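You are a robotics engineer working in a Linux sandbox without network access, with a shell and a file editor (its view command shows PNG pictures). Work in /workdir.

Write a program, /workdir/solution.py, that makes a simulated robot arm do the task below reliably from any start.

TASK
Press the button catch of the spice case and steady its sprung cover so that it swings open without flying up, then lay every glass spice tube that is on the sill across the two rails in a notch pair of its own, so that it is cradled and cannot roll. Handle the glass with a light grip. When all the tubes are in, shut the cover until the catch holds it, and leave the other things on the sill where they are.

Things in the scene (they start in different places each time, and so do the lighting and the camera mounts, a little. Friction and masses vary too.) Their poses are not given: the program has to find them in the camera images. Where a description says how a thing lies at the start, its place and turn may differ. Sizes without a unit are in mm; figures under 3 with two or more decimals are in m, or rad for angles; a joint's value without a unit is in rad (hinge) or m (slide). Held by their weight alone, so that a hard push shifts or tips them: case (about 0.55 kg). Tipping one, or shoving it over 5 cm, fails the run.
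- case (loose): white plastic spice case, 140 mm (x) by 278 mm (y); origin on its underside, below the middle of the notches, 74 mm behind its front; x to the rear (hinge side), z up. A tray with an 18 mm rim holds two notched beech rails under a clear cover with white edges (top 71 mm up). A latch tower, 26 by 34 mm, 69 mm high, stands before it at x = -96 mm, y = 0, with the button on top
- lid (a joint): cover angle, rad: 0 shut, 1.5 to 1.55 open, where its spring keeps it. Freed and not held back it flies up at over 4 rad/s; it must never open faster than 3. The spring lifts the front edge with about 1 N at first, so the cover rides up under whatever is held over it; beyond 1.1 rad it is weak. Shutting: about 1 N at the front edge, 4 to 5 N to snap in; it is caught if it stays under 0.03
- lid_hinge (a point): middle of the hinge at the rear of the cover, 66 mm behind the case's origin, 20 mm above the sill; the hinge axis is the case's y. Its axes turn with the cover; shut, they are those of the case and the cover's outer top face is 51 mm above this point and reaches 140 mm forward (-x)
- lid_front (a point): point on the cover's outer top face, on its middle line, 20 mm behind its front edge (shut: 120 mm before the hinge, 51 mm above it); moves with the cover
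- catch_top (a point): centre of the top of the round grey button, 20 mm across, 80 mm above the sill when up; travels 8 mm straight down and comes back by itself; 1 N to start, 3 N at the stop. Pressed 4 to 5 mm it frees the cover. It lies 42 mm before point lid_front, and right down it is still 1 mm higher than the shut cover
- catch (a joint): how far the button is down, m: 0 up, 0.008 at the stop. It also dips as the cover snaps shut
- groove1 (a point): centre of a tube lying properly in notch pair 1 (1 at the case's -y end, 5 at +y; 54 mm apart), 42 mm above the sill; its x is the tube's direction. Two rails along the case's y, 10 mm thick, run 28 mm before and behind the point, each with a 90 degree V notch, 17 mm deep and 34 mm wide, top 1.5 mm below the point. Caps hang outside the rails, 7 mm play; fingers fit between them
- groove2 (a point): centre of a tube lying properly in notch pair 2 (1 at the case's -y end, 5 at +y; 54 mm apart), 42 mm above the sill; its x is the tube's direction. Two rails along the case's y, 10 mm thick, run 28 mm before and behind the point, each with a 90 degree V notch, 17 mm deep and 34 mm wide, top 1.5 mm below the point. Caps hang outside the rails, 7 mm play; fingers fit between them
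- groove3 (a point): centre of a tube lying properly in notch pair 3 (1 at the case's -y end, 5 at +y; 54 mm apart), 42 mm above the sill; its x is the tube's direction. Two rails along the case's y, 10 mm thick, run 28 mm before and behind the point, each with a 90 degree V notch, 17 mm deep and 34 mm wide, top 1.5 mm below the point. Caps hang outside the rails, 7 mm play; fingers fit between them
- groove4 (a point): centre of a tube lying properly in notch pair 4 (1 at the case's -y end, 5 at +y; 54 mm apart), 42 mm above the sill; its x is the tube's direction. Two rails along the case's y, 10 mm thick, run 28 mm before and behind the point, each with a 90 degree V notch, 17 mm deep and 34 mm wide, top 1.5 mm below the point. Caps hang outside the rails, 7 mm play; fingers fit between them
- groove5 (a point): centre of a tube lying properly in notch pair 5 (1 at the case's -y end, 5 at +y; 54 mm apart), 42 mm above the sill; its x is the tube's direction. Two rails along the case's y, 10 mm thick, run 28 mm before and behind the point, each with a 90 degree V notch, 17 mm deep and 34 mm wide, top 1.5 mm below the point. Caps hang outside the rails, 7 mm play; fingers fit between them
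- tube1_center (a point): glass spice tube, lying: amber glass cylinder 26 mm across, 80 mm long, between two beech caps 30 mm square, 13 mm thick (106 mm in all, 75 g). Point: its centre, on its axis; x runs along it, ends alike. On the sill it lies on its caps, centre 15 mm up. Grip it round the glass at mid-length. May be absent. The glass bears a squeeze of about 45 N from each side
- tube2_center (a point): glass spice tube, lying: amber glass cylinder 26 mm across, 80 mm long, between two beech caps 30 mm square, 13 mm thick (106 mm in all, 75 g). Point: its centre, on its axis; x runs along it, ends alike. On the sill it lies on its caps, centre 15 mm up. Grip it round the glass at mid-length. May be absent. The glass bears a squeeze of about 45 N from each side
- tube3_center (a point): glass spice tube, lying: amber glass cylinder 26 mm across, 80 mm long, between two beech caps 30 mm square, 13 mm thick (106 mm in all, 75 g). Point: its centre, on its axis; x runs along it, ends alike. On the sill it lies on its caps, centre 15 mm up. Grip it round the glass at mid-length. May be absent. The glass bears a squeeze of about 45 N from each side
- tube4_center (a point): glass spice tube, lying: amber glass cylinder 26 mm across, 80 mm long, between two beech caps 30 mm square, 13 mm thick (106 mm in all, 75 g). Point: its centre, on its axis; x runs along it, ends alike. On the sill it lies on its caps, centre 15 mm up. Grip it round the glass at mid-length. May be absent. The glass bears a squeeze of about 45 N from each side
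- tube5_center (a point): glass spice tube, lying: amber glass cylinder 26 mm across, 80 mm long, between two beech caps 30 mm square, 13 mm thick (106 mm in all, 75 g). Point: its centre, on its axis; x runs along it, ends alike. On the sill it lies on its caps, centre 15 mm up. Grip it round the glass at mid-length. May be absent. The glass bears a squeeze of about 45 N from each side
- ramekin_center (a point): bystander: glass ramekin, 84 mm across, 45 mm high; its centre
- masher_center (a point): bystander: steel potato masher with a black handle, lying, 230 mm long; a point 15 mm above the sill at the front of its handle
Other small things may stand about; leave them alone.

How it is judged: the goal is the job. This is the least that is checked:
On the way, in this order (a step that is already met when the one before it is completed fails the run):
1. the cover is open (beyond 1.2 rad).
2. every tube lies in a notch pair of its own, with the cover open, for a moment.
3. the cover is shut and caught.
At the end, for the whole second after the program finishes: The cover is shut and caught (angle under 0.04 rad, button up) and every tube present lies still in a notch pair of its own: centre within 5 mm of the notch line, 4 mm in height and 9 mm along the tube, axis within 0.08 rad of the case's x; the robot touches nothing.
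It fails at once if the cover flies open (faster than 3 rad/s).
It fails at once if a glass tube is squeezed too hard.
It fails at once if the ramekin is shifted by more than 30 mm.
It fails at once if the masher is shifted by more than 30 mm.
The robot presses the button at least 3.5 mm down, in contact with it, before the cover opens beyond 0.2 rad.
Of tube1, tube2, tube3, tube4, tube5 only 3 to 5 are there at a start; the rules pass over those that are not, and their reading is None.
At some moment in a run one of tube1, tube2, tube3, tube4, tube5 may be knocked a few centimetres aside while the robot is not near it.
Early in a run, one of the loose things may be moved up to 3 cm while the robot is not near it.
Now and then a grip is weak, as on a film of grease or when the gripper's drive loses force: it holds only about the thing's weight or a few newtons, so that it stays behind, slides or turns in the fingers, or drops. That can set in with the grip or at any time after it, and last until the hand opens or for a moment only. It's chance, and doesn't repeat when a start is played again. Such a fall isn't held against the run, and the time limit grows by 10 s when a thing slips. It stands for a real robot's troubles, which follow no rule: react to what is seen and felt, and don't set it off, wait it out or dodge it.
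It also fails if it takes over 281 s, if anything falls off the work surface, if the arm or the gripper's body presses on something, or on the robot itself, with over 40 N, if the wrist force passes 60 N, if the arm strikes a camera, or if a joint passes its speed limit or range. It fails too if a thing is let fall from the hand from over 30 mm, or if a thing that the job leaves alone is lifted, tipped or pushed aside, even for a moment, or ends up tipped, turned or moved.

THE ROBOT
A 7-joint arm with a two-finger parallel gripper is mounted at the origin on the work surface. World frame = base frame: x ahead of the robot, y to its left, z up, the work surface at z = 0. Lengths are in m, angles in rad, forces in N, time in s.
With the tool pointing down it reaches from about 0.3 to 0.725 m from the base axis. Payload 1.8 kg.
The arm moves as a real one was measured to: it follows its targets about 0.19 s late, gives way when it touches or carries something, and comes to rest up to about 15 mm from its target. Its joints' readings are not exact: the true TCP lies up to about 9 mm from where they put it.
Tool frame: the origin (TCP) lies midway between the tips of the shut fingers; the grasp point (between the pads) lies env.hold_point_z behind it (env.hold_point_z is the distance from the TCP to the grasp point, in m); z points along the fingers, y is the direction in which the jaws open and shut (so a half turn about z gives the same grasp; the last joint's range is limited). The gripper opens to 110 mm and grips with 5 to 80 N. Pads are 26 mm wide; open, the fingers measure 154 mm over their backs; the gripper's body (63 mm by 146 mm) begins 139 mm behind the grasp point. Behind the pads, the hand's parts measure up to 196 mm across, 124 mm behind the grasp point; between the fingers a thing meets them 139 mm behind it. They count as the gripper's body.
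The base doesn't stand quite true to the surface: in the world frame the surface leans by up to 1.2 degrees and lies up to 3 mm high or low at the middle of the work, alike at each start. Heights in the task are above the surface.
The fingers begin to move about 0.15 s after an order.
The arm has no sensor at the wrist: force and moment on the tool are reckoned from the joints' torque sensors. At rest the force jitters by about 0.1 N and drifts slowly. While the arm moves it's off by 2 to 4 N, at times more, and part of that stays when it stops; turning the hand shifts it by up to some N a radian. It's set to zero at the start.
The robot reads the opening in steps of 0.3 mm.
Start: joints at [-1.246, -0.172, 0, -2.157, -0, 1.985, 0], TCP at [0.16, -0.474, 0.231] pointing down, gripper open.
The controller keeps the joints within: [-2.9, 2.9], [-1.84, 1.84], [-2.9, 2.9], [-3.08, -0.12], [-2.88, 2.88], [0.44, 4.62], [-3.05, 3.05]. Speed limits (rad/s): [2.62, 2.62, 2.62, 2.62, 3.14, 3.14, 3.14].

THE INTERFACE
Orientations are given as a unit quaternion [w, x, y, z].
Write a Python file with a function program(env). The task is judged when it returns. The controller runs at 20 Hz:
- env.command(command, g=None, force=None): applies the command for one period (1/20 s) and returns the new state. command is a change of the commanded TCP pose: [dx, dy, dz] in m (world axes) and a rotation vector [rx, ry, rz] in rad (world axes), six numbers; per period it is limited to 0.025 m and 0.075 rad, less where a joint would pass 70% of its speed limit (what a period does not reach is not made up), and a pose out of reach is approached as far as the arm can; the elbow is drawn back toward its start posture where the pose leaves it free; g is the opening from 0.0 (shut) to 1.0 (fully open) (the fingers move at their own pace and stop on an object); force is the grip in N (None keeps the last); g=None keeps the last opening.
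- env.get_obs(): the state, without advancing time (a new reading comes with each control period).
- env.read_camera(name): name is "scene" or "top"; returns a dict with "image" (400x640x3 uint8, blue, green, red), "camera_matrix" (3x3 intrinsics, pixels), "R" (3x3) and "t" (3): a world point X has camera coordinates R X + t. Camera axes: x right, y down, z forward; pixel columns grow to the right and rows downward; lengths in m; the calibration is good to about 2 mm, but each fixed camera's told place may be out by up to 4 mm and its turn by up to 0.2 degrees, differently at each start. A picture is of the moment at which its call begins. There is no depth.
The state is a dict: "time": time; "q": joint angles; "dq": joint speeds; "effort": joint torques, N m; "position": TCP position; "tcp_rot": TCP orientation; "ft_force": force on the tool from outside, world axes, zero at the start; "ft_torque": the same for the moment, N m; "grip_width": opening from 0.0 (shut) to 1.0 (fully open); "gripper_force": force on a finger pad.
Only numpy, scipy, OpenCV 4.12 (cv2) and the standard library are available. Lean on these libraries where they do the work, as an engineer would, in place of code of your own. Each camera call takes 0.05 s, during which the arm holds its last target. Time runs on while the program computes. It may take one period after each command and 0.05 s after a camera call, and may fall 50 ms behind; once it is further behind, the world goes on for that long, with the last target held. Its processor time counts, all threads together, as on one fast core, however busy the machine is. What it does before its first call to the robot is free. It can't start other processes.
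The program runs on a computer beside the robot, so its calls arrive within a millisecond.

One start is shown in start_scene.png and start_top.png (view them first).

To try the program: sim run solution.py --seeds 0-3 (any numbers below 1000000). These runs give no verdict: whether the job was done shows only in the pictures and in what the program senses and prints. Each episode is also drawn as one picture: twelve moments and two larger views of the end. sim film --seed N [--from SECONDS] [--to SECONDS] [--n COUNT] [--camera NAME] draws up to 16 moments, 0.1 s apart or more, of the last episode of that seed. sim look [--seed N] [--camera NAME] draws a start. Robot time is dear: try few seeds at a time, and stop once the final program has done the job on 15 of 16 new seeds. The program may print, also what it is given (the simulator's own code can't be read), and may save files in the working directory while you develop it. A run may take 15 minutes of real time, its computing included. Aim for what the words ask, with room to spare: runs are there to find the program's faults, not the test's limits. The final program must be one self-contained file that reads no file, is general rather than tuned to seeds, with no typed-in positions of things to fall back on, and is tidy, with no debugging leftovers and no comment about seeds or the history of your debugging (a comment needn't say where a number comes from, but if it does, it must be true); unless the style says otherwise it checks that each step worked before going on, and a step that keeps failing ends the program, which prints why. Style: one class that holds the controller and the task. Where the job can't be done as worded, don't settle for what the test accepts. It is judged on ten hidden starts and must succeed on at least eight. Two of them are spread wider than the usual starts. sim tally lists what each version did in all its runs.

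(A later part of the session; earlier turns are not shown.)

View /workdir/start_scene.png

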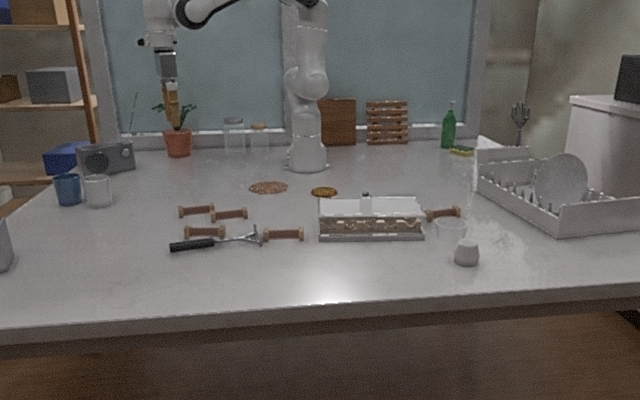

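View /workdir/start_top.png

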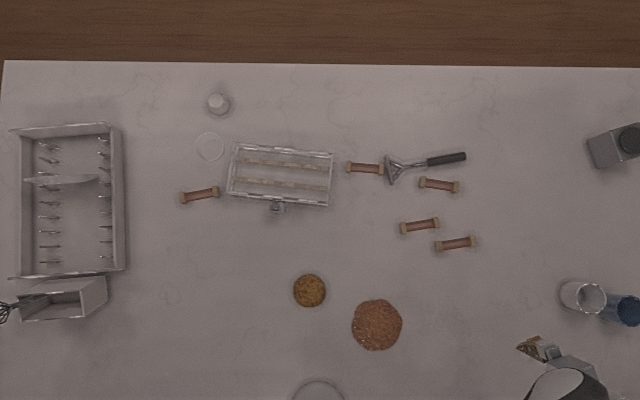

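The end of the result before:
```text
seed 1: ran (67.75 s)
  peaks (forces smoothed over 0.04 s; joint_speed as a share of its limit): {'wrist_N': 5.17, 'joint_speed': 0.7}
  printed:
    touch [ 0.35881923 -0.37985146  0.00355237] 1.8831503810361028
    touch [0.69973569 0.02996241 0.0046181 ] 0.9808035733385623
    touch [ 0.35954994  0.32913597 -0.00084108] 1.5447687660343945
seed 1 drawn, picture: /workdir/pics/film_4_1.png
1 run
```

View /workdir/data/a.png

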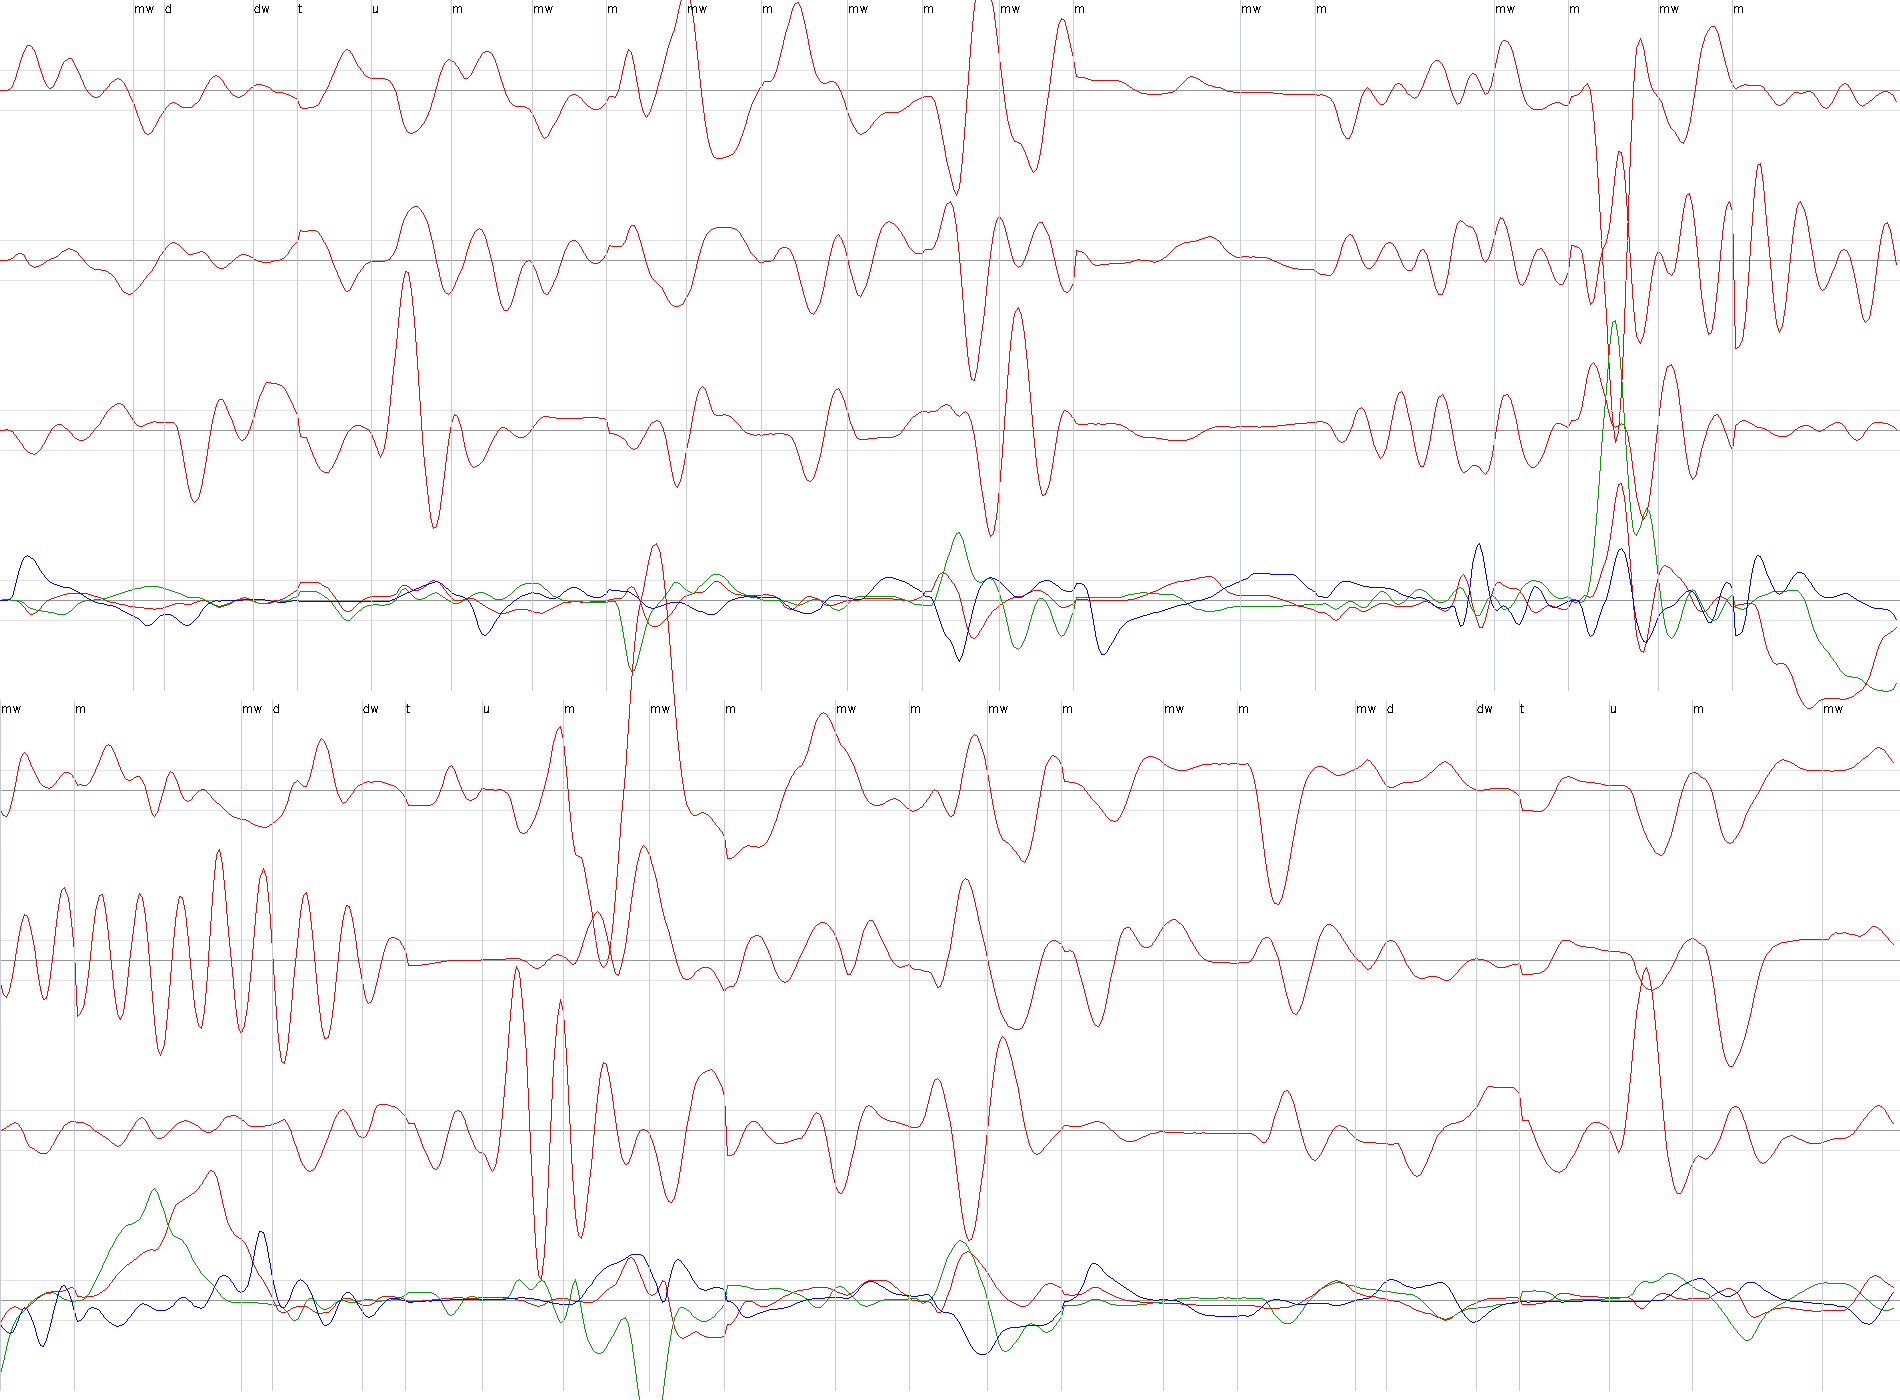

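```bash
cd /workdir; cat >> dev/kin.py <<'E'
MS=[4.97,.647,3.229,3.588,1.226,1.667,.7355+1.2]
COM=np.array([(.0039,.002,-.0476),(-.003,-.0287,.0035),(.0275,.039,-.0665),(-.053,.104,.027),(-.012,.041,-.038),(.06,-.014,-.0105),(.004,0,.125)])
IN=np.array([(.7,.7,.009),(.008,.028,.026),(.037,.036,.011),(.026,.02,.028),(.036,.029,.009),(.002,.004,.005),(.02,.018,.007)])
def mass(q):
    T=np.eye(4);ax=[];og=[];M=np.zeros((7,7))
    for i,((a,d,al),t) in enumerate(zip(DH,q)):
        ca,sa=np.cos(al*np.pi/2),np.sin(al*np.pi/2);c,s=np.cos(t),np.sin(t)
        T=T@np.array([[c,-s,0,a],[s*ca,c*ca,-sa,-sa*d],[s*sa,c*sa,ca,ca*d],[0,0,0,1]]);ax.append(T[:3,2]);og.append(T[:3,3])
        p=T[:3,3]+T[:3,:3]@COM[i];A=np.array(ax);Jv=np.cross(A,p-np.array(og));Jw=A@T[:3,:3]
        M[:i+1,:i+1]+=MS[i]*Jv@Jv.T+(Jw*IN[i])@Jw.T
    return M
def mats(P,J,M):
    Kq,Kd,fr,kx,kxd,arm=P[:7],P[7:14],P[14:21],P[21:23],P[23:25],P[25:27]
    Jf=J.copy();z=J[...,3:,6];Jf[...,:3,:]=J[...,:3,:]+P[28]*np.cross(z[...,:,None],J[...,3:,:],axis=-2)
    Jt=np.swapaxes(Jf,-1,-2)
    return np.diag(Kq)+(Jt*np.repeat(kx,3))@Jf,np.diag(Kd)+(Jt*np.repeat(kxd,3))@Jf,M+np.diag(np.repeat(arm,[4,3]))
E
cat > dev/fit.py <<'E'
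import pickle,glob,numpy as np
from kin import *
from scipy.optimize import least_squares
np.set_printoptions(precision=3,suppress=True,linewidth=200)
segs=[]
for f in ['data/ex1r.pkl']+glob.glob('data/ex2_*'):
    log=pickle.load(open(f,'rb'))[0];t=np.array([o['time'] for o in log]);n=np.round((t-t[0])/.05).astype(int)
    idx=np.searchsorted(n,np.arange(n[-1]+1),'right')-1; have=n[idx]==np.arange(len(idx))
    Q=np.array([np.interp(np.arange(len(idx)),n,[o['q'][j] for o in log]) for j in range(7)]).T
    V=np.array([log[i]['dq'] for i in idx]);N=len(Q)
    Qd=np.array([ik(log[k]['cp'],Ro.from_quat(log[k]['cq']).as_matrix(),Q[min(i+3,N-1)]) for i,k in enumerate(idx)])
    J=np.array([fk(q)[2] for q in Q]);M=np.array([mass(q) for q in Q]);bad=np.array([log[i]['gripper_force']>0 for i in idx])
    sat=(abs(V)/np.array([2.62]*4+[3.14]*3)).max(1)>.6
    stop=np.argmax(sat) if sat.any() else N   # after saturation the commanded pose is unknown
    print(f,N,stop)
    for s in range(4,N-34,15):
        if have[s] and not bad[s-3:s+31].any() and s+31<stop: segs.append((Q[s:s+31],V[s],Qd[s-3:s+31],J[s:s+31],M[s:s+31],have[s:s+31]))
Q,V0,Qd,J,M,H=[np.array(x) for x in zip(*segs)];print(Q.shape)
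def sim(P):
    K,D,Mm=mats(P,J,M);q=Q[:,0].copy();v=V0.copy();out=[];h=.01;fr=P[14:21]
    for i in range(1,31):
        for s in range(5):
            u=i+2+(s+1)/5-P[27]/.05;k=int(u);qd=Qd[:,k]+(u-k)*(Qd[:,min(k+1,33)]-Qd[:,k])
            rhs=np.einsum('nij,nj->ni',Mm[:,i],v)+h*np.einsum('nij,nj->ni',K[:,i],qd-q);A=Mm[:,i]+h*D[:,i]+.5*h*h*K[:,i];w=v
            for it in range(4):
                w=np.linalg.solve(A+h*np.eye(7)*(fr/(abs(w)+.002))[:,None,:],rhs[...,None])[...,0]
            v=w;q=q+h*v
        out.append(np.einsum('nij,nj->ni',J[:,i],q-Q[:,i])*H[:,i,None]*[1e3,1e3,1e3,200,200,200])
    return np.array(out)
P0=np.array([40,30,50,25,35,25,10, 4,6,5,5,3,2,1, .5,1,.5,1,.6,.5,.3, 400,15,37,2,.3,.1,.03,.24])
r=least_squares(lambda x:np.r_[sim(P0*np.exp(x)).ravel()*.2,x],np.zeros(29),diff_step=None,max_nfev=15,loss='soft_l1',x_scale=1,verbose=0,jac='2-point')
P=P0*np.exp(r.x);print(P);print(sim(P0).std((0,1)),sim(P).std((0,1)));np.save('data/P.npy',P)
E
time python3 dev/fit.py
```

```text
data/ex1r.pkl 1162 1162
data/ex2_1799226077045231632.pkl 1317 226
(64, 31, 7)
[ 34.904  24.499  63.348  15.672  14.172  17.172   6.038   5.595   7.195   7.975   3.531   1.895   2.441   0.957   0.739   0.598   1.256   0.939   0.367   0.433   0.236 313.494   6.467  37.764
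   1.113   0.138   0.073   0.032   0.292]
[3.152 4.135 2.311 1.913 1.695 3.104] [1.109 1.111 1.606 0.562 0.764 0.456]

real	0m17.699s
user	0m22.803s
sys	0m0.128s
```

```bash
cd /workdir; cat > dev/v2.py <<'E'
import pickle,numpy as np,cv2,glob
log,shots=pickle.load(open(sorted(glob.glob('data/ex2_*'))[0],'rb'))
S=[s for s in shots if 'top' in s]
for i,s in enumerate(S):print(i,s['tag'],np.round(s['top']['obs']['position'],3),np.round(s['top']['obs']['q'],2))
def chroma(im):
    im=im.astype(np.float32);w=np.median(im[150:300,150:500].reshape(-1,3),0);im=im/w
    return im[...,2]-im[...,0]
rows=[]
for c,ids in(('top',[3,4,7,11,12]),('scene',[1,5,6,8,10])):
    r=[];r2=[]
    for i in ids:
        k=S[i][c];X=k['camera_matrix']@(k['R']@k['obs']['position']+k['t']);u_,v=np.round(X[:2]/X[2]);cen=(u_+.5,v+.5-(18 if c=='scene' else -18))
        f=lambda a:cv2.resize(cv2.getRectSubPix(a,(60,60),cen),None,fx=6,fy=6,interpolation=cv2.INTER_NEAREST)
        r.append(cv2.convertScaleAbs(f(k['image']),alpha=1.4));r2.append(cv2.cvtColor(np.clip(f(chroma(k['image']))*300+40,0,255).astype(np.uint8),8))
    rows+=[np.hstack(r),np.hstack(r2)]
cv2.imwrite('data/a.png',np.vstack(rows))
im=[cv2.imread(f'data/look/top_{i}.png') for i in (12,6,22,58)]
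cv2.imwrite('data/a0.png',np.vstack([cv2.resize(np.hstack([cv2.convertScaleAbs(m,alpha=1.4),cv2.cvtColor(np.clip(chroma(m)*400+60,0,255).astype(np.uint8),8)]).reshape(400,2,640,3)[140:260,:,180:430].reshape(120,500,3),None,fx=3.6,fy=3.6,interpolation=cv2.INTER_CUBIC) for m in im]))
E
python3 dev/v2.py
```

View /workdir/data/a.png

View /workdir/data/a0.png

```text
0 start [ 0.159 -0.474  0.231] [-1.25 -0.17  0.   -2.16  0.    1.99 -0.  ]
1 low [ 0.361 -0.382  0.018] [-0.87  0.19  0.06 -2.31 -0.02  2.51 -0.8 ]
2 p [ 0.451 -0.301  0.129] [-0.67  0.05  0.08 -2.17 -0.01  2.22 -0.58]
3 p [ 0.58  -0.3    0.131] [-0.59  0.08  0.06 -2.34  1.32  2.81 -1.73]
4 p [ 0.681 -0.201  0.128] [-0.4   0.22  0.16 -2.2   1.26  3.01 -1.47]
5 p [ 0.597 -0.148  0.129] [-0.17  0.26 -0.08 -1.88  0.02  2.14 -0.25]
6 p [ 0.6   -0.149  0.129] [-0.16  0.27 -0.09 -1.87  0.03  2.14  1.31]
7 p [ 0.602 -0.019  0.13 ] [-0.66 -0.03  0.51 -2.71 -0.43  3.41  0.32]
8 p [ 0.449 -0.055  0.132] [ 0.25 -0.23 -0.37 -2.47 -0.1   2.25 -0.04]
9 p [ 0.449 -0.051  0.129] [ 0.04 -0.21 -0.15 -2.47 -0.05  2.26 -1.65]
10 low [0.701 0.029 0.019] [ 0.06  0.65 -0.03 -1.57  0.02  2.23  0.03]
11 p [0.705 0.103 0.147] [ 0.16  0.22 -0.13 -2.13 -1.95  3.14  2.01]
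12 p [0.602 0.33  0.15 ] [ 0.48  0.13  0.09 -2.23 -1.19  2.74  1.61]
13 p [0.547 0.328 0.15 ] [ 0.45  0.32  0.11 -1.75 -0.04  2.05  0.56]
14 p [0.547 0.12  0.15 ] [ 0.27  0.08 -0.05 -2.08  0.01  2.16  0.2 ]
15 low [0.361 0.33  0.016] [ 0.66  0.12  0.08 -2.43 -0.02  2.55  0.75]
16 lookout [ 0.298 -0.001  0.15 ] [ 0.26 -0.8  -0.26 -2.86 -0.22  2.06  0.18]
```

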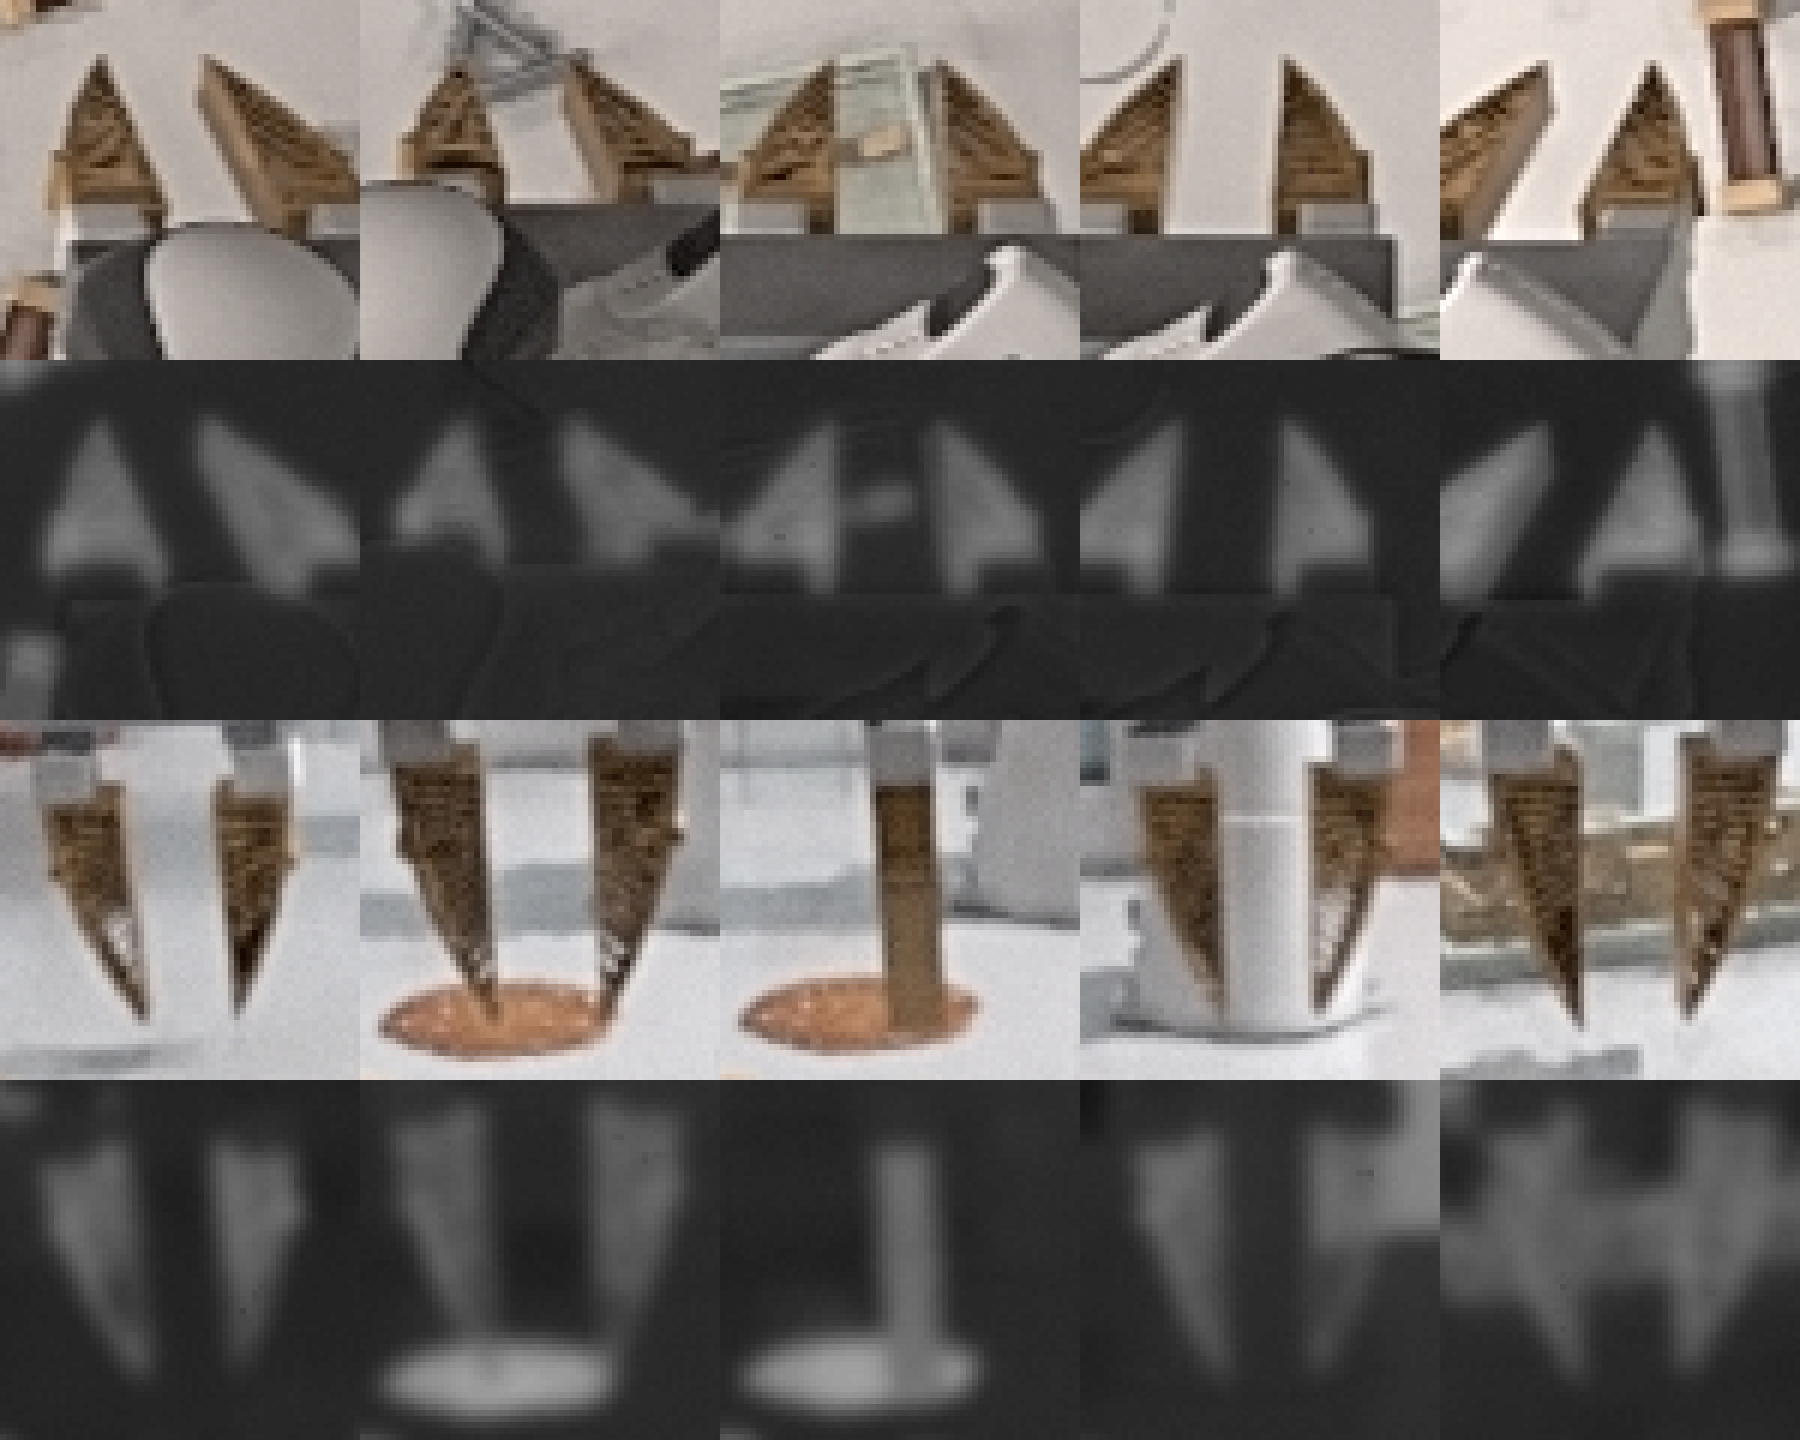

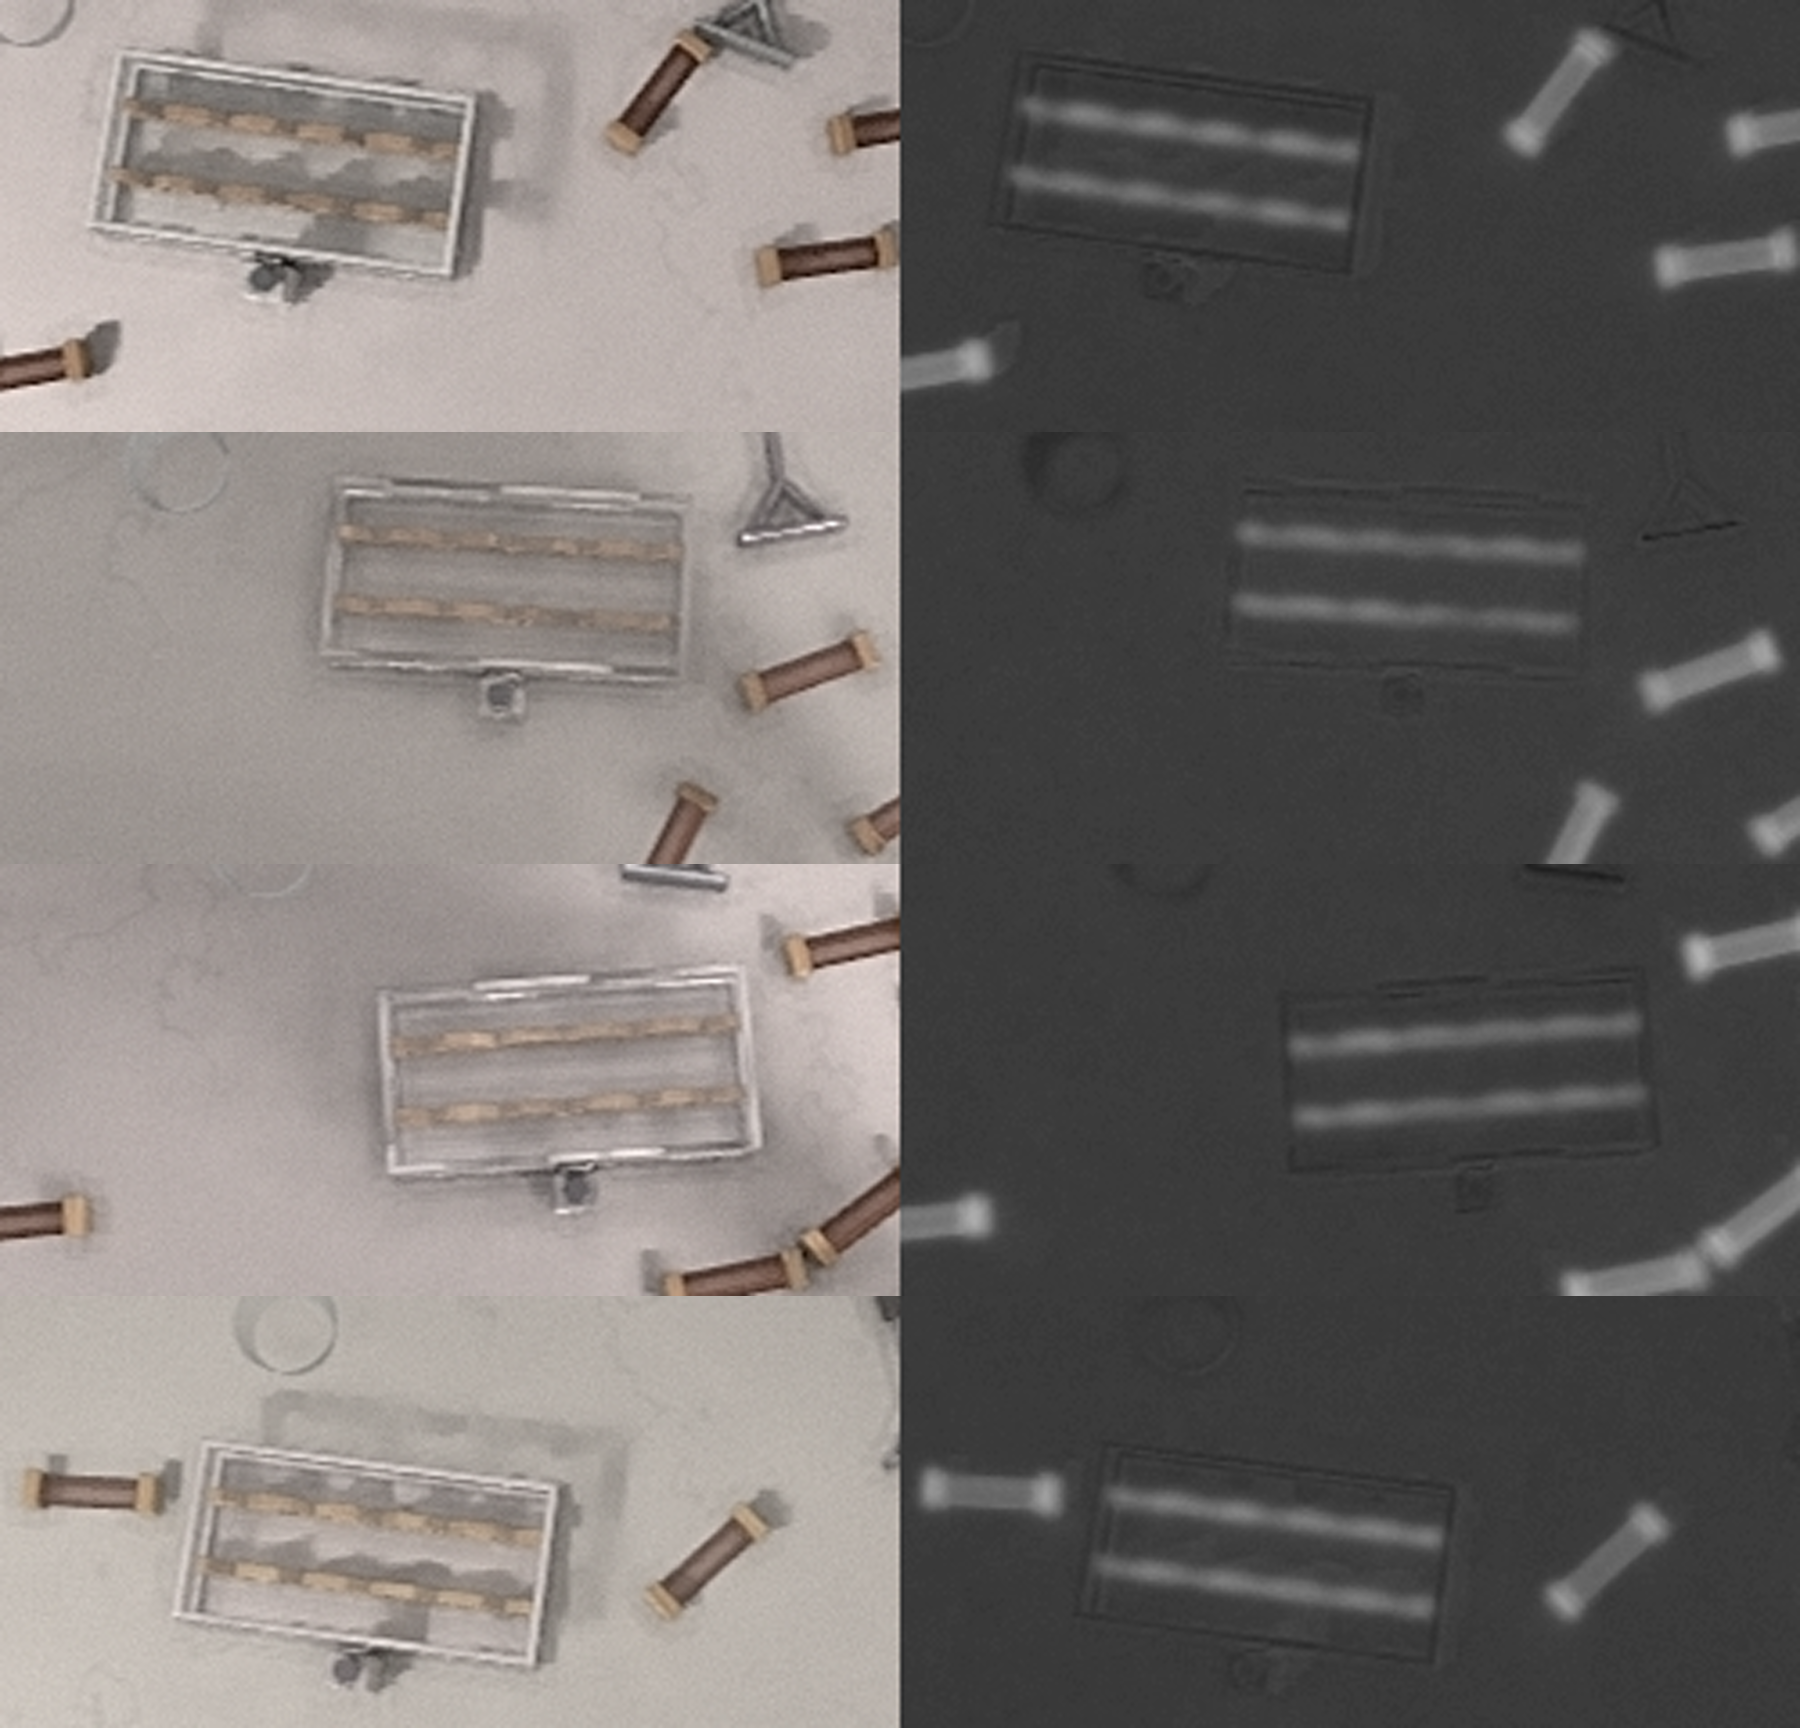

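```bash
cd /workdir; cat > dev/ba.py <<'E'
import pickle,numpy as np,cv2,glob
from kin import *
from scipy.optimize import least_squares
from scipy.ndimage import map_coordinates
np.set_printoptions(precision=2,suppress=True,linewidth=200)
SS=np.array([0,15,30,45,62,100])*1e-3
def verts(th,w,sg,inner=0,hw=.013):
    v=[(x,sg*(w/2+t),-s) for s,T in zip(SS,th) for x in(-hw,hw) for t in (T,)]+[(x,sg*(w/2+inner),-s) for s in SS[[0,4,5]] for x in(-hw,hw)]
    return np.array(v)
def proj(k,X,d=np.zeros(6)):
    R=k['R'];C=-R.T@k['t'];Y=(Ro.from_rotvec(d[3:]).apply(X-C-d[:3]))@R.T@k['camera_matrix'].T;return Y[:,:2]/Y[:,2:]
def measure(k,o,th):
    p,R,_=fk(o['q']);w=o['grip_width']*.11;im=k['image'].astype(np.float32);B=im[...,0]
    wb=np.median(im[150:300,150:500].reshape(-1,3),0);C=im[...,2]/wb[2]-im[...,0]/wb[0]
    V=[verts(th,w,s) for s in(-1,1)];U=[proj(k,v@R.T+p) for v in V];H=[cv2.convexHull(u.astype(np.float32),returnPoints=False)[:,0] for u in U];rec=[]
    for f in(0,1):
        for i,j in zip(H[f],np.roll(H[f],-1)):
            if min(V[f][i,2],V[f][j,2])<-.07:continue
            e=U[f][j]-U[f][i];L=np.hypot(*e);n=np.array([e[1],-e[0]])/L
            for a in (np.arange(int(L))+.5)/max(int(L),1):
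                u=U[f][i]+a*e
                if cv2.pointPolygonTest(U[1-f][H[1-f]].astype(np.float32),tuple(u),True)<-3:rec.append((f,i,j,a,*u,*n))
    rec=np.array(rec);u=rec[:,4:6];n=rec[:,6:8]
    smp=lambda I,P:map_coordinates(I,[P[...,1],P[...,0]],order=1)
    g=np.stack(np.meshgrid(np.arange(-7,7.1,.5),np.arange(-7,7.1,.5)),-1).reshape(-1,1,2)
    sc=np.clip(smp(B,u+g+n)-smp(B,u+g-n),-30,40).mean(1)/100+(smp(C,u+g-2*n)-smp(C,u+g+2*n)).mean(1);d=g[sc.argmax(),0]
    t=np.arange(-2,2.01,.1);P=(u+d)[:,None]+t[:,None]*n[:,None];s3=lambda P:map_coordinates(B,[P[...,1],P[...,0]],order=3)
    G=s3(P+.6*n[:,None])-s3(P-.6*n[:,None]);b=G.argmax(1);ok=(b>0)&(b<len(t)-1)&(G.max(1)>18)
    return rec[ok],((u+d)+t[b][:,None]*n)[ok],d,ok.mean()
runs=[]
s1=pickle.load(open('data/ex1r.pkl','rb'))[1]
runs.append(([(c,s[c],s['obs']) for s in s1 for c in('top','scene') if s['tag'] not in('touch',) and (c=='scene' or s['tag'] in 'def')],[]))
s2=pickle.load(open(sorted(glob.glob('data/ex2_*'))[0],'rb'))[1];S=[s for s in s2 if 'top' in s]
runs.append(([(c,s[c],s[c]['obs']) for i,s in enumerate(S) for c in('top','scene') if c=='scene' or i in(3,4,7,11,12)],[]))
th=np.array([2,11,20,28,35,39])*1e-3
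for it in range(2):
    M=[[measure(k,o,th) for c,k,o in r[0]] for r in runs]
    def res(x,per=False):
        th=x[:6]*1e-3;out=[]
        for ri,r in enumerate(runs):
            y=x[8+19*ri:27+19*ri]*1e-3
            for (c,k,o),(rec,m,d,fr) in zip(r[0],M[ri]):
                p,R,_=fk(o['q']+y[:7]);U=np.array([proj(k,verts(th,o['grip_width']*.11,s,x[6]*1e-3,.013+x[7]*1e-3)@R.T+p,y[7:13] if c=='top' else y[13:]) for s in(-1,1)])
                f,i,j=rec[:,:3].astype(int).T;a=rec[:,3:4];e=((m-U[f,i]*(1-a)-U[f,j]*a)*rec[:,6:]).sum(1);out.append(e)
                if per:
                    dd=least_squares(lambda z:e-rec[:,6:]@z,[0,0],loss='cauchy',f_scale=.3).x
                    print(ri,c,o['position'],'raw',d,'ok %.2f n %d'%(fr,len(e)),'res',dd,'mad %.2f'%np.median(abs(e-rec[:,6:]@dd)))
            out.append(y/np.r_[[4]*7,[2.5,2.5,2.5,2,2,2]*2]*.8e3)
        return np.concatenate(out+[[(x[5]-39)]])
    x=least_squares(res,np.r_[th*1e3,0,0,np.zeros(38)],loss='soft_l1',f_scale=.4,x_scale=1,diff_step=None).x;th=x[:6]*1e-3
res(x,True);print(x[:8]);print(x[8:].reshape(2,-1))
E
python3 dev/ba.py
```

```text
0 scene [ 0.16 -0.47  0.23] raw [ 1.  -3.5] ok 0.54 n 26 res [ 0.03 -0.85] mad 0.18
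0 scene [ 0.44 -0.1   0.2 ] raw [ 2.5 -1. ] ok 0.88 n 60 res [0.1  0.83] mad 0.18
0 scene [ 0.44 -0.1   0.2 ] raw [ 2. -1.] ok 0.97 n 32 res [0.01 0.55] mad 0.10
0 scene [ 0.44 -0.1   0.2 ] raw [ 2.5 -2.5] ok 0.82 n 9 res [ 0.1  -0.42] mad 0.13
0 top [0.55 0.   0.2 ] raw [-0.5  0. ] ok 1.00 n 70 res [0.07 0.18] mad 0.16
0 scene [0.55 0.   0.2 ] raw [-1.  -3.5] ok 0.66 n 57 res [-0.19 -0.87] mad 0.63
0 top [0.55 0.   0.19] raw [ 1.  -0.5] ok 0.98 n 59 res [-0.06 -0.36] mad 0.28
0 scene [0.55 0.   0.19] raw [-1.5 -2. ] ok 0.42 n 27 res [0.34 0.39] mad 0.16
0 top [0.55 0.   0.19] raw [ 1. -2.] ok 0.93 n 38 res [-0.13 -0.54] mad 0.18
0 scene [0.55 0.   0.19] raw [-4.  -5.5] ok 0.86 n 19 res [-2.47 -3.15] mad 0.07
0 scene [ 0.55 -0.01  0.29] raw [ 1.  -0.5] ok 0.26 n 11 res [0.13 0.12] mad 0.10
0 scene [0.55 0.   0.15] raw [ 2.  -1.5] ok 1.00 n 34 res [-0.06  0.3 ] mad 0.12
1 scene [ 0.16 -0.47  0.23] raw [ 0. -7.] ok 0.53 n 24 res [-0.59 -3.74] mad 0.11
1 scene [ 0.36 -0.38  0.02] raw [2.5 1.5] ok 1.00 n 45 res [-0.03 -0.08] mad 0.17
1 scene [ 0.45 -0.3   0.13] raw [2. 2.] ok 1.00 n 87 res [0.03 0.09] mad 0.17
1 top [ 0.58 -0.3   0.13] raw [-5.  2.] ok 1.00 n 48 res [0.05 0.06] mad 0.12
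1 scene [ 0.58 -0.3   0.13] raw [1. 1.] ok 0.84 n 43 res [0.21 0.4 ] mad 0.29
1 top [ 0.68 -0.2   0.13] raw [-4.  3.] ok 0.85 n 39 res [-0.12  0.06] mad 0.10
1 scene [ 0.68 -0.2   0.13] raw [1.5 0.5] ok 0.91 n 86 res [-0.37 -1.46] mad 0.22
1 scene [ 0.6  -0.15  0.13] raw [2. 2.] ok 0.94 n 49 res [-0.16  0.56] mad 0.11
1 scene [ 0.6  -0.15  0.13] raw [6.5 3. ] ok 0.87 n 13 res [4.37 1.89] mad 0.20
1 top [ 0.6  -0.02  0.13] raw [-1.5  2.5] ok 1.00 n 39 res [0.3  0.18] mad 0.16
1 scene [ 0.6  -0.02  0.13] raw [-0.5  1. ] ok 0.96 n 69 res [0.08 0.04] mad 0.20
1 scene [ 0.45 -0.05  0.13] raw [2.  1.5] ok 0.83 n 40 res [0.81 0.36] mad 0.10
1 scene [ 0.45 -0.04  0.13] raw [1.  2.5] ok 0.93 n 14 res [0.14 1.77] mad 0.06
1 scene [0.7  0.03 0.02] raw [2. 1.] ok 0.87 n 86 res [-0.16  0.48] mad 0.33
1 top [0.7  0.1  0.15] raw [-4.   2.5] ok 0.94 n 58 res [-0.1  -0.26] mad 0.12
1 scene [0.71 0.1  0.15] raw [1. 1.] ok 1.00 n 56 res [-0.07 -0.06] mad 0.08
1 top [0.6  0.33 0.15] raw [-2.  3.] ok 1.00 n 62 res [0.05 0.01] mad 0.08
1 scene [0.6  0.33 0.15] raw [-0.5  1. ] ok 1.00 n 71 res [-0.02  0.03] mad 0.13
1 scene [0.55 0.33 0.15] raw [0.5 0.5] ok 0.92 n 66 res [-0.05  0.14] mad 0.13
1 scene [0.55 0.12 0.15] raw [1. 1.] ok 1.00 n 72 res [-0.01 -0.07] mad 0.13
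1 scene [0.36 0.33 0.02] raw [-1.  -0.5] ok 1.00 n 61 res [ 0.1 -0.4] mad 0.17
1 scene [ 0.3  -0.    0.15] raw [-0.5 -4.5] ok 0.75 n 59 res [-0.17 -0.43] mad 0.54
[  1.31 257.37  16.05  22.62  28.79  39.     1.06  -1.14]
[[-1.62  1.84  6.05 -5.6  19.42  0.62  0.84 -4.71 -0.61 -0.5   0.45 -0.89  0.24  6.81  0.26 -2.4   0.8   2.64 -0.3 ]
 [-3.62 -3.18  7.06 -8.08 19.66  0.23 -0.83  0.12 -1.09  4.49  4.96  0.21  0.64 -0.17  1.87  5.23  3.71  0.58 -0.03]]
```

```bash
cd /workdir; sed -i 's/SS=np.array(\[0,15,30,45,62,100\])/SS=np.array([0,15,30,45,62,100])/; s/^def verts(th,w,sg,inner=0,hw=.013):/def verts(th,w,sg,inner=0,hw=.013):\n    th=np.array(th);th[1]=(th[0]+th[2])\/2+.0003/; s/y=x\[8+19\*ri:27+19\*ri\]\*1e-3/y=np.r_[x[8:15],x[15+19*ri:27+19*ri]]*1e-3/; s/\[\[4\]\*7,/[[12]*7,/' dev/ba.py; python3 dev/ba.py | cut -c1-120 | tail -42
cat > dev/servo.py <<'E'
import numpy as np
from kin import *
np.set_printoptions(precision=1,suppress=True,linewidth=200)
P=np.load('data/P.npy');Q0=np.array([-1.246,-.172,0,-2.157,0,1.985,0])
class Sim:
    def __init__(s,q,fs=1): s.q=q.copy();s.v=np.zeros(7);s.h=[q.copy()]*3;s.p,s.R,_=fk(q);s.fs=fs
    def command(s,d):
        s.p=s.p+d[:3];s.R=Ro.from_rotvec(d[3:]).as_matrix()@s.R;qd=s.h[-1];J=fk(qd)[2]
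        qd=ik(s.p,s.R,qd+.06*(np.eye(7)-np.linalg.pinv(J)@J)@(Q0-qd),2);s.h=s.h[1:]+[qd]
        K,D,M=mats(P,fk(s.q)[2],mass(s.q));h=.01
        for i in range(5):
            u=1+(i+1)/5-P[27]/.05;k=int(u);qd=s.h[k]+(u-k)*(s.h[k+1]-s.h[k]);rhs=M@s.v+h*K@(qd-s.q);A=M+h*D+.5*h*h*K;w=s.v
            for it in range(5):w=np.linalg.solve(A+h*np.diag(s.fs*P[14:21]/(abs(w)+.002)),rhs)
            s.v=w;s.q=s.q+h*w
def ori(y):return (Ro.from_rotvec([0,0,y])*Ro.from_rotvec([np.pi,0,0])).as_matrix()
rv=lambda R:Ro.from_matrix(R).as_rotvec()
def run(kp,ki,kd,ff,clip,vs,ke,fs=1):
    s=Sim(Q0,fs);st=dict(I=np.zeros(6),h=[(s.p,s.R)]*5,f=np.zeros(7));out=[]
    def step(p,R):
        h=st['h']=st['h'][1:]+[(p,R)];x,B,J=fk(s.q);e=np.r_[h[0][0]-x,rv(h[0][1]@B.T)]
        vel=lambda a,b:np.r_[a[0]-b[0],rv(a[1]@b[1].T)]/.05
        st['I']+=ki*.05*np.clip(e,-clip*np.repeat([1,4],3),clip*np.repeat([1,4],3))
        u=st['I']+kp*e+kd*(vel(h[1],h[0])-J@s.v)
        if ff:
            K=mats(P,J,np.eye(7))[0];w=np.linalg.pinv(J)@(vel(h[3],h[2])+ke*e);u=u+ff*J@np.linalg.solve(K,P[14:21]*np.tanh(w/vs))
        s.command(np.r_[p+u[:3]-s.p,rv(Ro.from_rotvec(u[3:]).as_matrix()@R@s.R.T)]);return np.r_[e[:3]*1e3,np.linalg.norm(e[3:])*1e3]
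    def move(p,R,v,wait=0):
        p0,R0=st['h'][-1];p=np.array(p);r=rv(R@R0.T);L=np.linalg.norm(p-p0);n=int(20*max(1.6*L/v,1.6*np.linalg.norm(r)/1.1,np.sqrt(6*L/.5)))+1
        a=[step(p0+u*(p-p0),Ro.from_rotvec(u*r).as_matrix()@R0) for u in [(lambda t:t-np.sin(2*np.pi*t)/2/np.pi*.5-.5*(t-t*t*(3-2*t)))(i/n) for i in range(1,n+1)]]
        return np.array(a+[step(p,R) for i in range(wait)])
    rng=np.random.default_rng(0)
    for i in range(8):
        x,y,yw=rng.uniform(.42,.68),rng.uniform(-.35,.35),rng.uniform(-1.4,1.4);R=ori(yw)
        a=move((x,y,.11),R,.35,16);b=move((x,y,.03),R,.1,6);c=move((x,y,.004),R,.03,12);d=move((x,y,.04),R,.05);move((x,y,.11),R,.2)
        lat=lambda a:np.hypot(a[:,0],a[:,1]).max()
        out.append([abs(a[:,:3]).max(),np.linalg.norm(a[-4:,:3],axis=1).max(),lat(b),lat(c),c[:,2].max(),np.linalg.norm(c[-1,:3]),c[-1,3],lat(d)])
    return np.array(out)
if __name__=='__main__':
  from multiprocessing import Pool
  cs=[(.5,4,0,0,1,0,0),(.5,4,0,0,.003,0,0),(.5,4,.05,0,.003,0,0),(1,5,.1,0,.003,0,0),(1,6,.15,0,.003,0,0),(.3,2,.05,.8,.003,.02,2),(.3,2,.05,.8,.003,.01,2),(.5,3,.08,.7,.003,.02,2),(.5,3,.08,.7,.003,.01,1),(.5,2,.08,.9,.002,.02,4),(.7,3,.1,.6,.002,.02,3),(.3,1.5,.08,1,.002,.02,3)]
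  for c,o in zip(cs,Pool(4).starmap(run,cs)):print(c,o.mean(0),o.max(0))
E
OMP_NUM_THREADS=1 python3 dev/servo.py
```

```text
0 scene [ 0.16 -0.47  0.23] raw [3. 1.] ok 0.55 n 26 res [-0.13  0.67] mad 0.41
0 scene [ 0.44 -0.1   0.2 ] raw [ 2.5 -1. ] ok 0.88 n 58 res [0.11 0.66] mad 0.17
0 scene [ 0.44 -0.1   0.2 ] raw [ 2. -1.] ok 0.97 n 30 res [-0.07  0.19] mad 0.09
0 scene [ 0.44 -0.1   0.2 ] raw [ 2.5 -2.5] ok 0.82 n 9 res [-0.16 -0.79] mad 0.09
0 top [0.55 0.   0.2 ] raw [ 0.  -0.5] ok 1.00 n 71 res [0.04 0.15] mad 0.15
0 scene [0.55 0.   0.2 ] raw [-1.  -3.5] ok 0.65 n 56 res [-0.67 -1.98] mad 0.49
0 top [0.55 0.   0.19] raw [ 1.  -0.5] ok 0.98 n 59 res [-0.09 -0.34] mad 0.23
0 scene [0.55 0.   0.19] raw [-1.5 -2. ] ok 0.43 n 27 res [0.39 0.56] mad 0.16
0 top [0.55 0.   0.19] raw [ 1.  -1.5] ok 0.95 n 39 res [-0.11 -0.56] mad 0.14
0 scene [0.55 0.   0.19] raw [-4.  -5.5] ok 0.81 n 17 res [-2.46 -2.99] mad 0.07
0 scene [ 0.55 -0.01  0.29] raw [ 1.  -0.5] ok 0.24 n 10 res [ 0.58 -0.04] mad 0.11
0 scene [0.55 0.   0.15] raw [ 2.  -1.5] ok 1.00 n 33 res [-0.19  0.62] mad 0.14
1 scene [ 0.16 -0.47  0.23] raw [ 0. -7.] ok 0.52 n 23 res [-0.69 -4.58] mad 0.12
1 scene [ 0.36 -0.38  0.02] raw [2.5 1.5] ok 1.00 n 45 res [-0.06 -0.05] mad 0.18
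1 scene [ 0.45 -0.3   0.13] raw [2. 2.] ok 1.00 n 85 res [0.04 0.12] mad 0.17
1 top [ 0.58 -0.3   0.13] raw [-5.  2.] ok 1.00 n 48 res [0.05 0.05] mad 0.10
1 scene [ 0.58 -0.3   0.13] raw [1. 1.] ok 0.84 n 42 res [0.22 0.4 ] mad 0.33
1 top [ 0.68 -0.2   0.13] raw [-4.  3.] ok 0.85 n 39 res [-0.13  0.07] mad 0.10
1 scene [ 0.68 -0.2   0.13] raw [1.5 0.5] ok 0.91 n 86 res [-0.37 -1.48] mad 0.24
1 scene [ 0.6  -0.15  0.13] raw [2. 2.] ok 0.94 n 49 res [-0.15  0.59] mad 0.08
1 scene [ 0.6  -0.15  0.13] raw [-7.  5.] ok 0.71 n 10 res [4.15 2.75] mad 0.11
1 top [ 0.6  -0.02  0.13] raw [-1.5  2.5] ok 1.00 n 39 res [0.31 0.16] mad 0.15
1 scene [ 0.6  -0.02  0.13] raw [-0.5  1.5] ok 0.96 n 68 res [0.06 0.05] mad 0.18
1 scene [ 0.45 -0.05  0.13] raw [2.  1.5] ok 0.85 n 39 res [0.84 0.39] mad 0.09
1 scene [ 0.45 -0.04  0.13] raw [1.  2.5] ok 1.00 n 15 res [0.16 1.74] mad 0.07
1 scene [0.7  0.03 0.02] raw [2. 1.] ok 0.87 n 85 res [-0.14  0.45] mad 0.34
1 top [0.7  0.1  0.15] raw [-4.   2.5] ok 0.93 n 57 res [-0.12 -0.27] mad 0.13
1 scene [0.71 0.1  0.15] raw [1. 1.] ok 1.00 n 55 res [-0.07 -0.08] mad 0.07
1 top [0.6  0.33 0.15] raw [-2.  3.] ok 1.00 n 63 res [0.06 0.01] mad 0.10
1 scene [0.6  0.33 0.15] raw [-0.5  1. ] ok 1.00 n 71 res [-0.04 -0.01] mad 0.12
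1 scene [0.55 0.33 0.15] raw [0.5 1. ] ok 0.89 n 64 res [-0.06  0.18] mad 0.10
1 scene [0.55 0.12 0.15] raw [1. 1.] ok 1.00 n 70 res [ 0.   -0.09] mad 0.13
1 scene [0.36 0.33 0.02] raw [-1.  -0.5] ok 1.00 n 60 res [ 0.11 -0.44] mad 0.16
1 scene [ 0.3  -0.    0.15] raw [-0.5 -4.5] ok 0.75 n 59 res [-0.11 -0.31] mad 0.58
[ 1.01 -3.07 15.84 22.55 28.73 39.    1.06 -1.17]
[[ -4.84  -2.72   8.03  -8.07  19.45   0.17  -3.39  -5.34  -1.04  -0.38   0.81  -0.83   0.28  12.72   1.27  -1.02  12.4 
 [ -4.29  -8.12  10.45 -12.93   8.47  -6.5   14.55   0.04  -1.09   4.17   5.07   0.13   0.74  -0.47   1.64   4.89   3.59
(0.5, 4, 0, 0, 1, 0, 0) [9.1 2.9 5.  3.5 2.7 1.5 4.  4.1] [15.3  5.   7.8  4.5  3.8  1.9  5.5  4.9]
(0.5, 4, 0, 0, 0.003, 0, 0) [8.2 3.2 4.4 3.2 2.9 1.6 3.9 4.3] [11.8  7.8  7.6  4.   3.7  2.   5.1  5.6]
(0.5, 4, 0.05, 0, 0.003, 0, 0) [7.  3.3 4.2 2.5 3.  1.7 3.3 4.4] [9.  7.9 7.6 3.5 3.6 1.9 4.  5.5]
(1, 5, 0.1, 0, 0.003, 0, 0) [4.9 2.3 3.1 1.9 1.9 1.1 2.9 3.2] [6.5 5.7 5.5 2.6 2.5 1.4 4.1 3.6]
(1, 6, 0.15, 0, 0.003, 0, 0) [4.4 2.3 3.2 1.9 1.9 1.1 2.9 2.9] [6.2 5.6 5.4 2.4 2.5 1.4 3.6 3.2]
(0.3, 2, 0.05, 0.8, 0.003, 0.02, 2) [5.9 2.  2.6 2.1 2.1 0.7 2.2 1.9] [10.   4.1  3.6  3.1  3.   0.8  3.3  2.4]
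(0.3, 2, 0.05, 0.8, 0.003, 0.01, 2) [5.9 1.7 2.6 1.9 2.  0.6 1.7 1.8] [10.   3.6  3.5  3.   2.8  0.7  3.1  2.1]
(0.5, 3, 0.08, 0.7, 0.003, 0.02, 2) [5.  1.8 2.7 1.9 1.9 0.8 1.9 2.1] [7.9 4.2 3.8 3.  2.6 1.  3.1 2.5]
(0.5, 3, 0.08, 0.7, 0.003, 0.01, 1) [5.  1.9 2.7 1.9 2.  0.8 2.  2. ] [7.9 4.5 4.1 3.  2.7 0.9 3.5 2.1]
(0.5, 2, 0.08, 0.9, 0.002, 0.02, 4) [4.8 1.1 2.2 1.4 1.2 0.4 1.5 1.2] [9.1 2.4 3.7 2.2 1.7 0.6 2.1 1.9]
(0.7, 3, 0.1, 0.6, 0.002, 0.02, 3) [4.7 1.4 1.9 1.5 1.4 0.7 1.3 2.1] [7.4 3.3 2.6 2.5 2.  0.8 2.5 2.6]
(0.3, 1.5, 0.08, 1, 0.002, 0.02, 3) [5.5 1.2 2.6 1.6 1.3 0.4 2.  1.1] [10.7  2.7  4.3  2.2  1.7  0.7  2.8  2. ]
```

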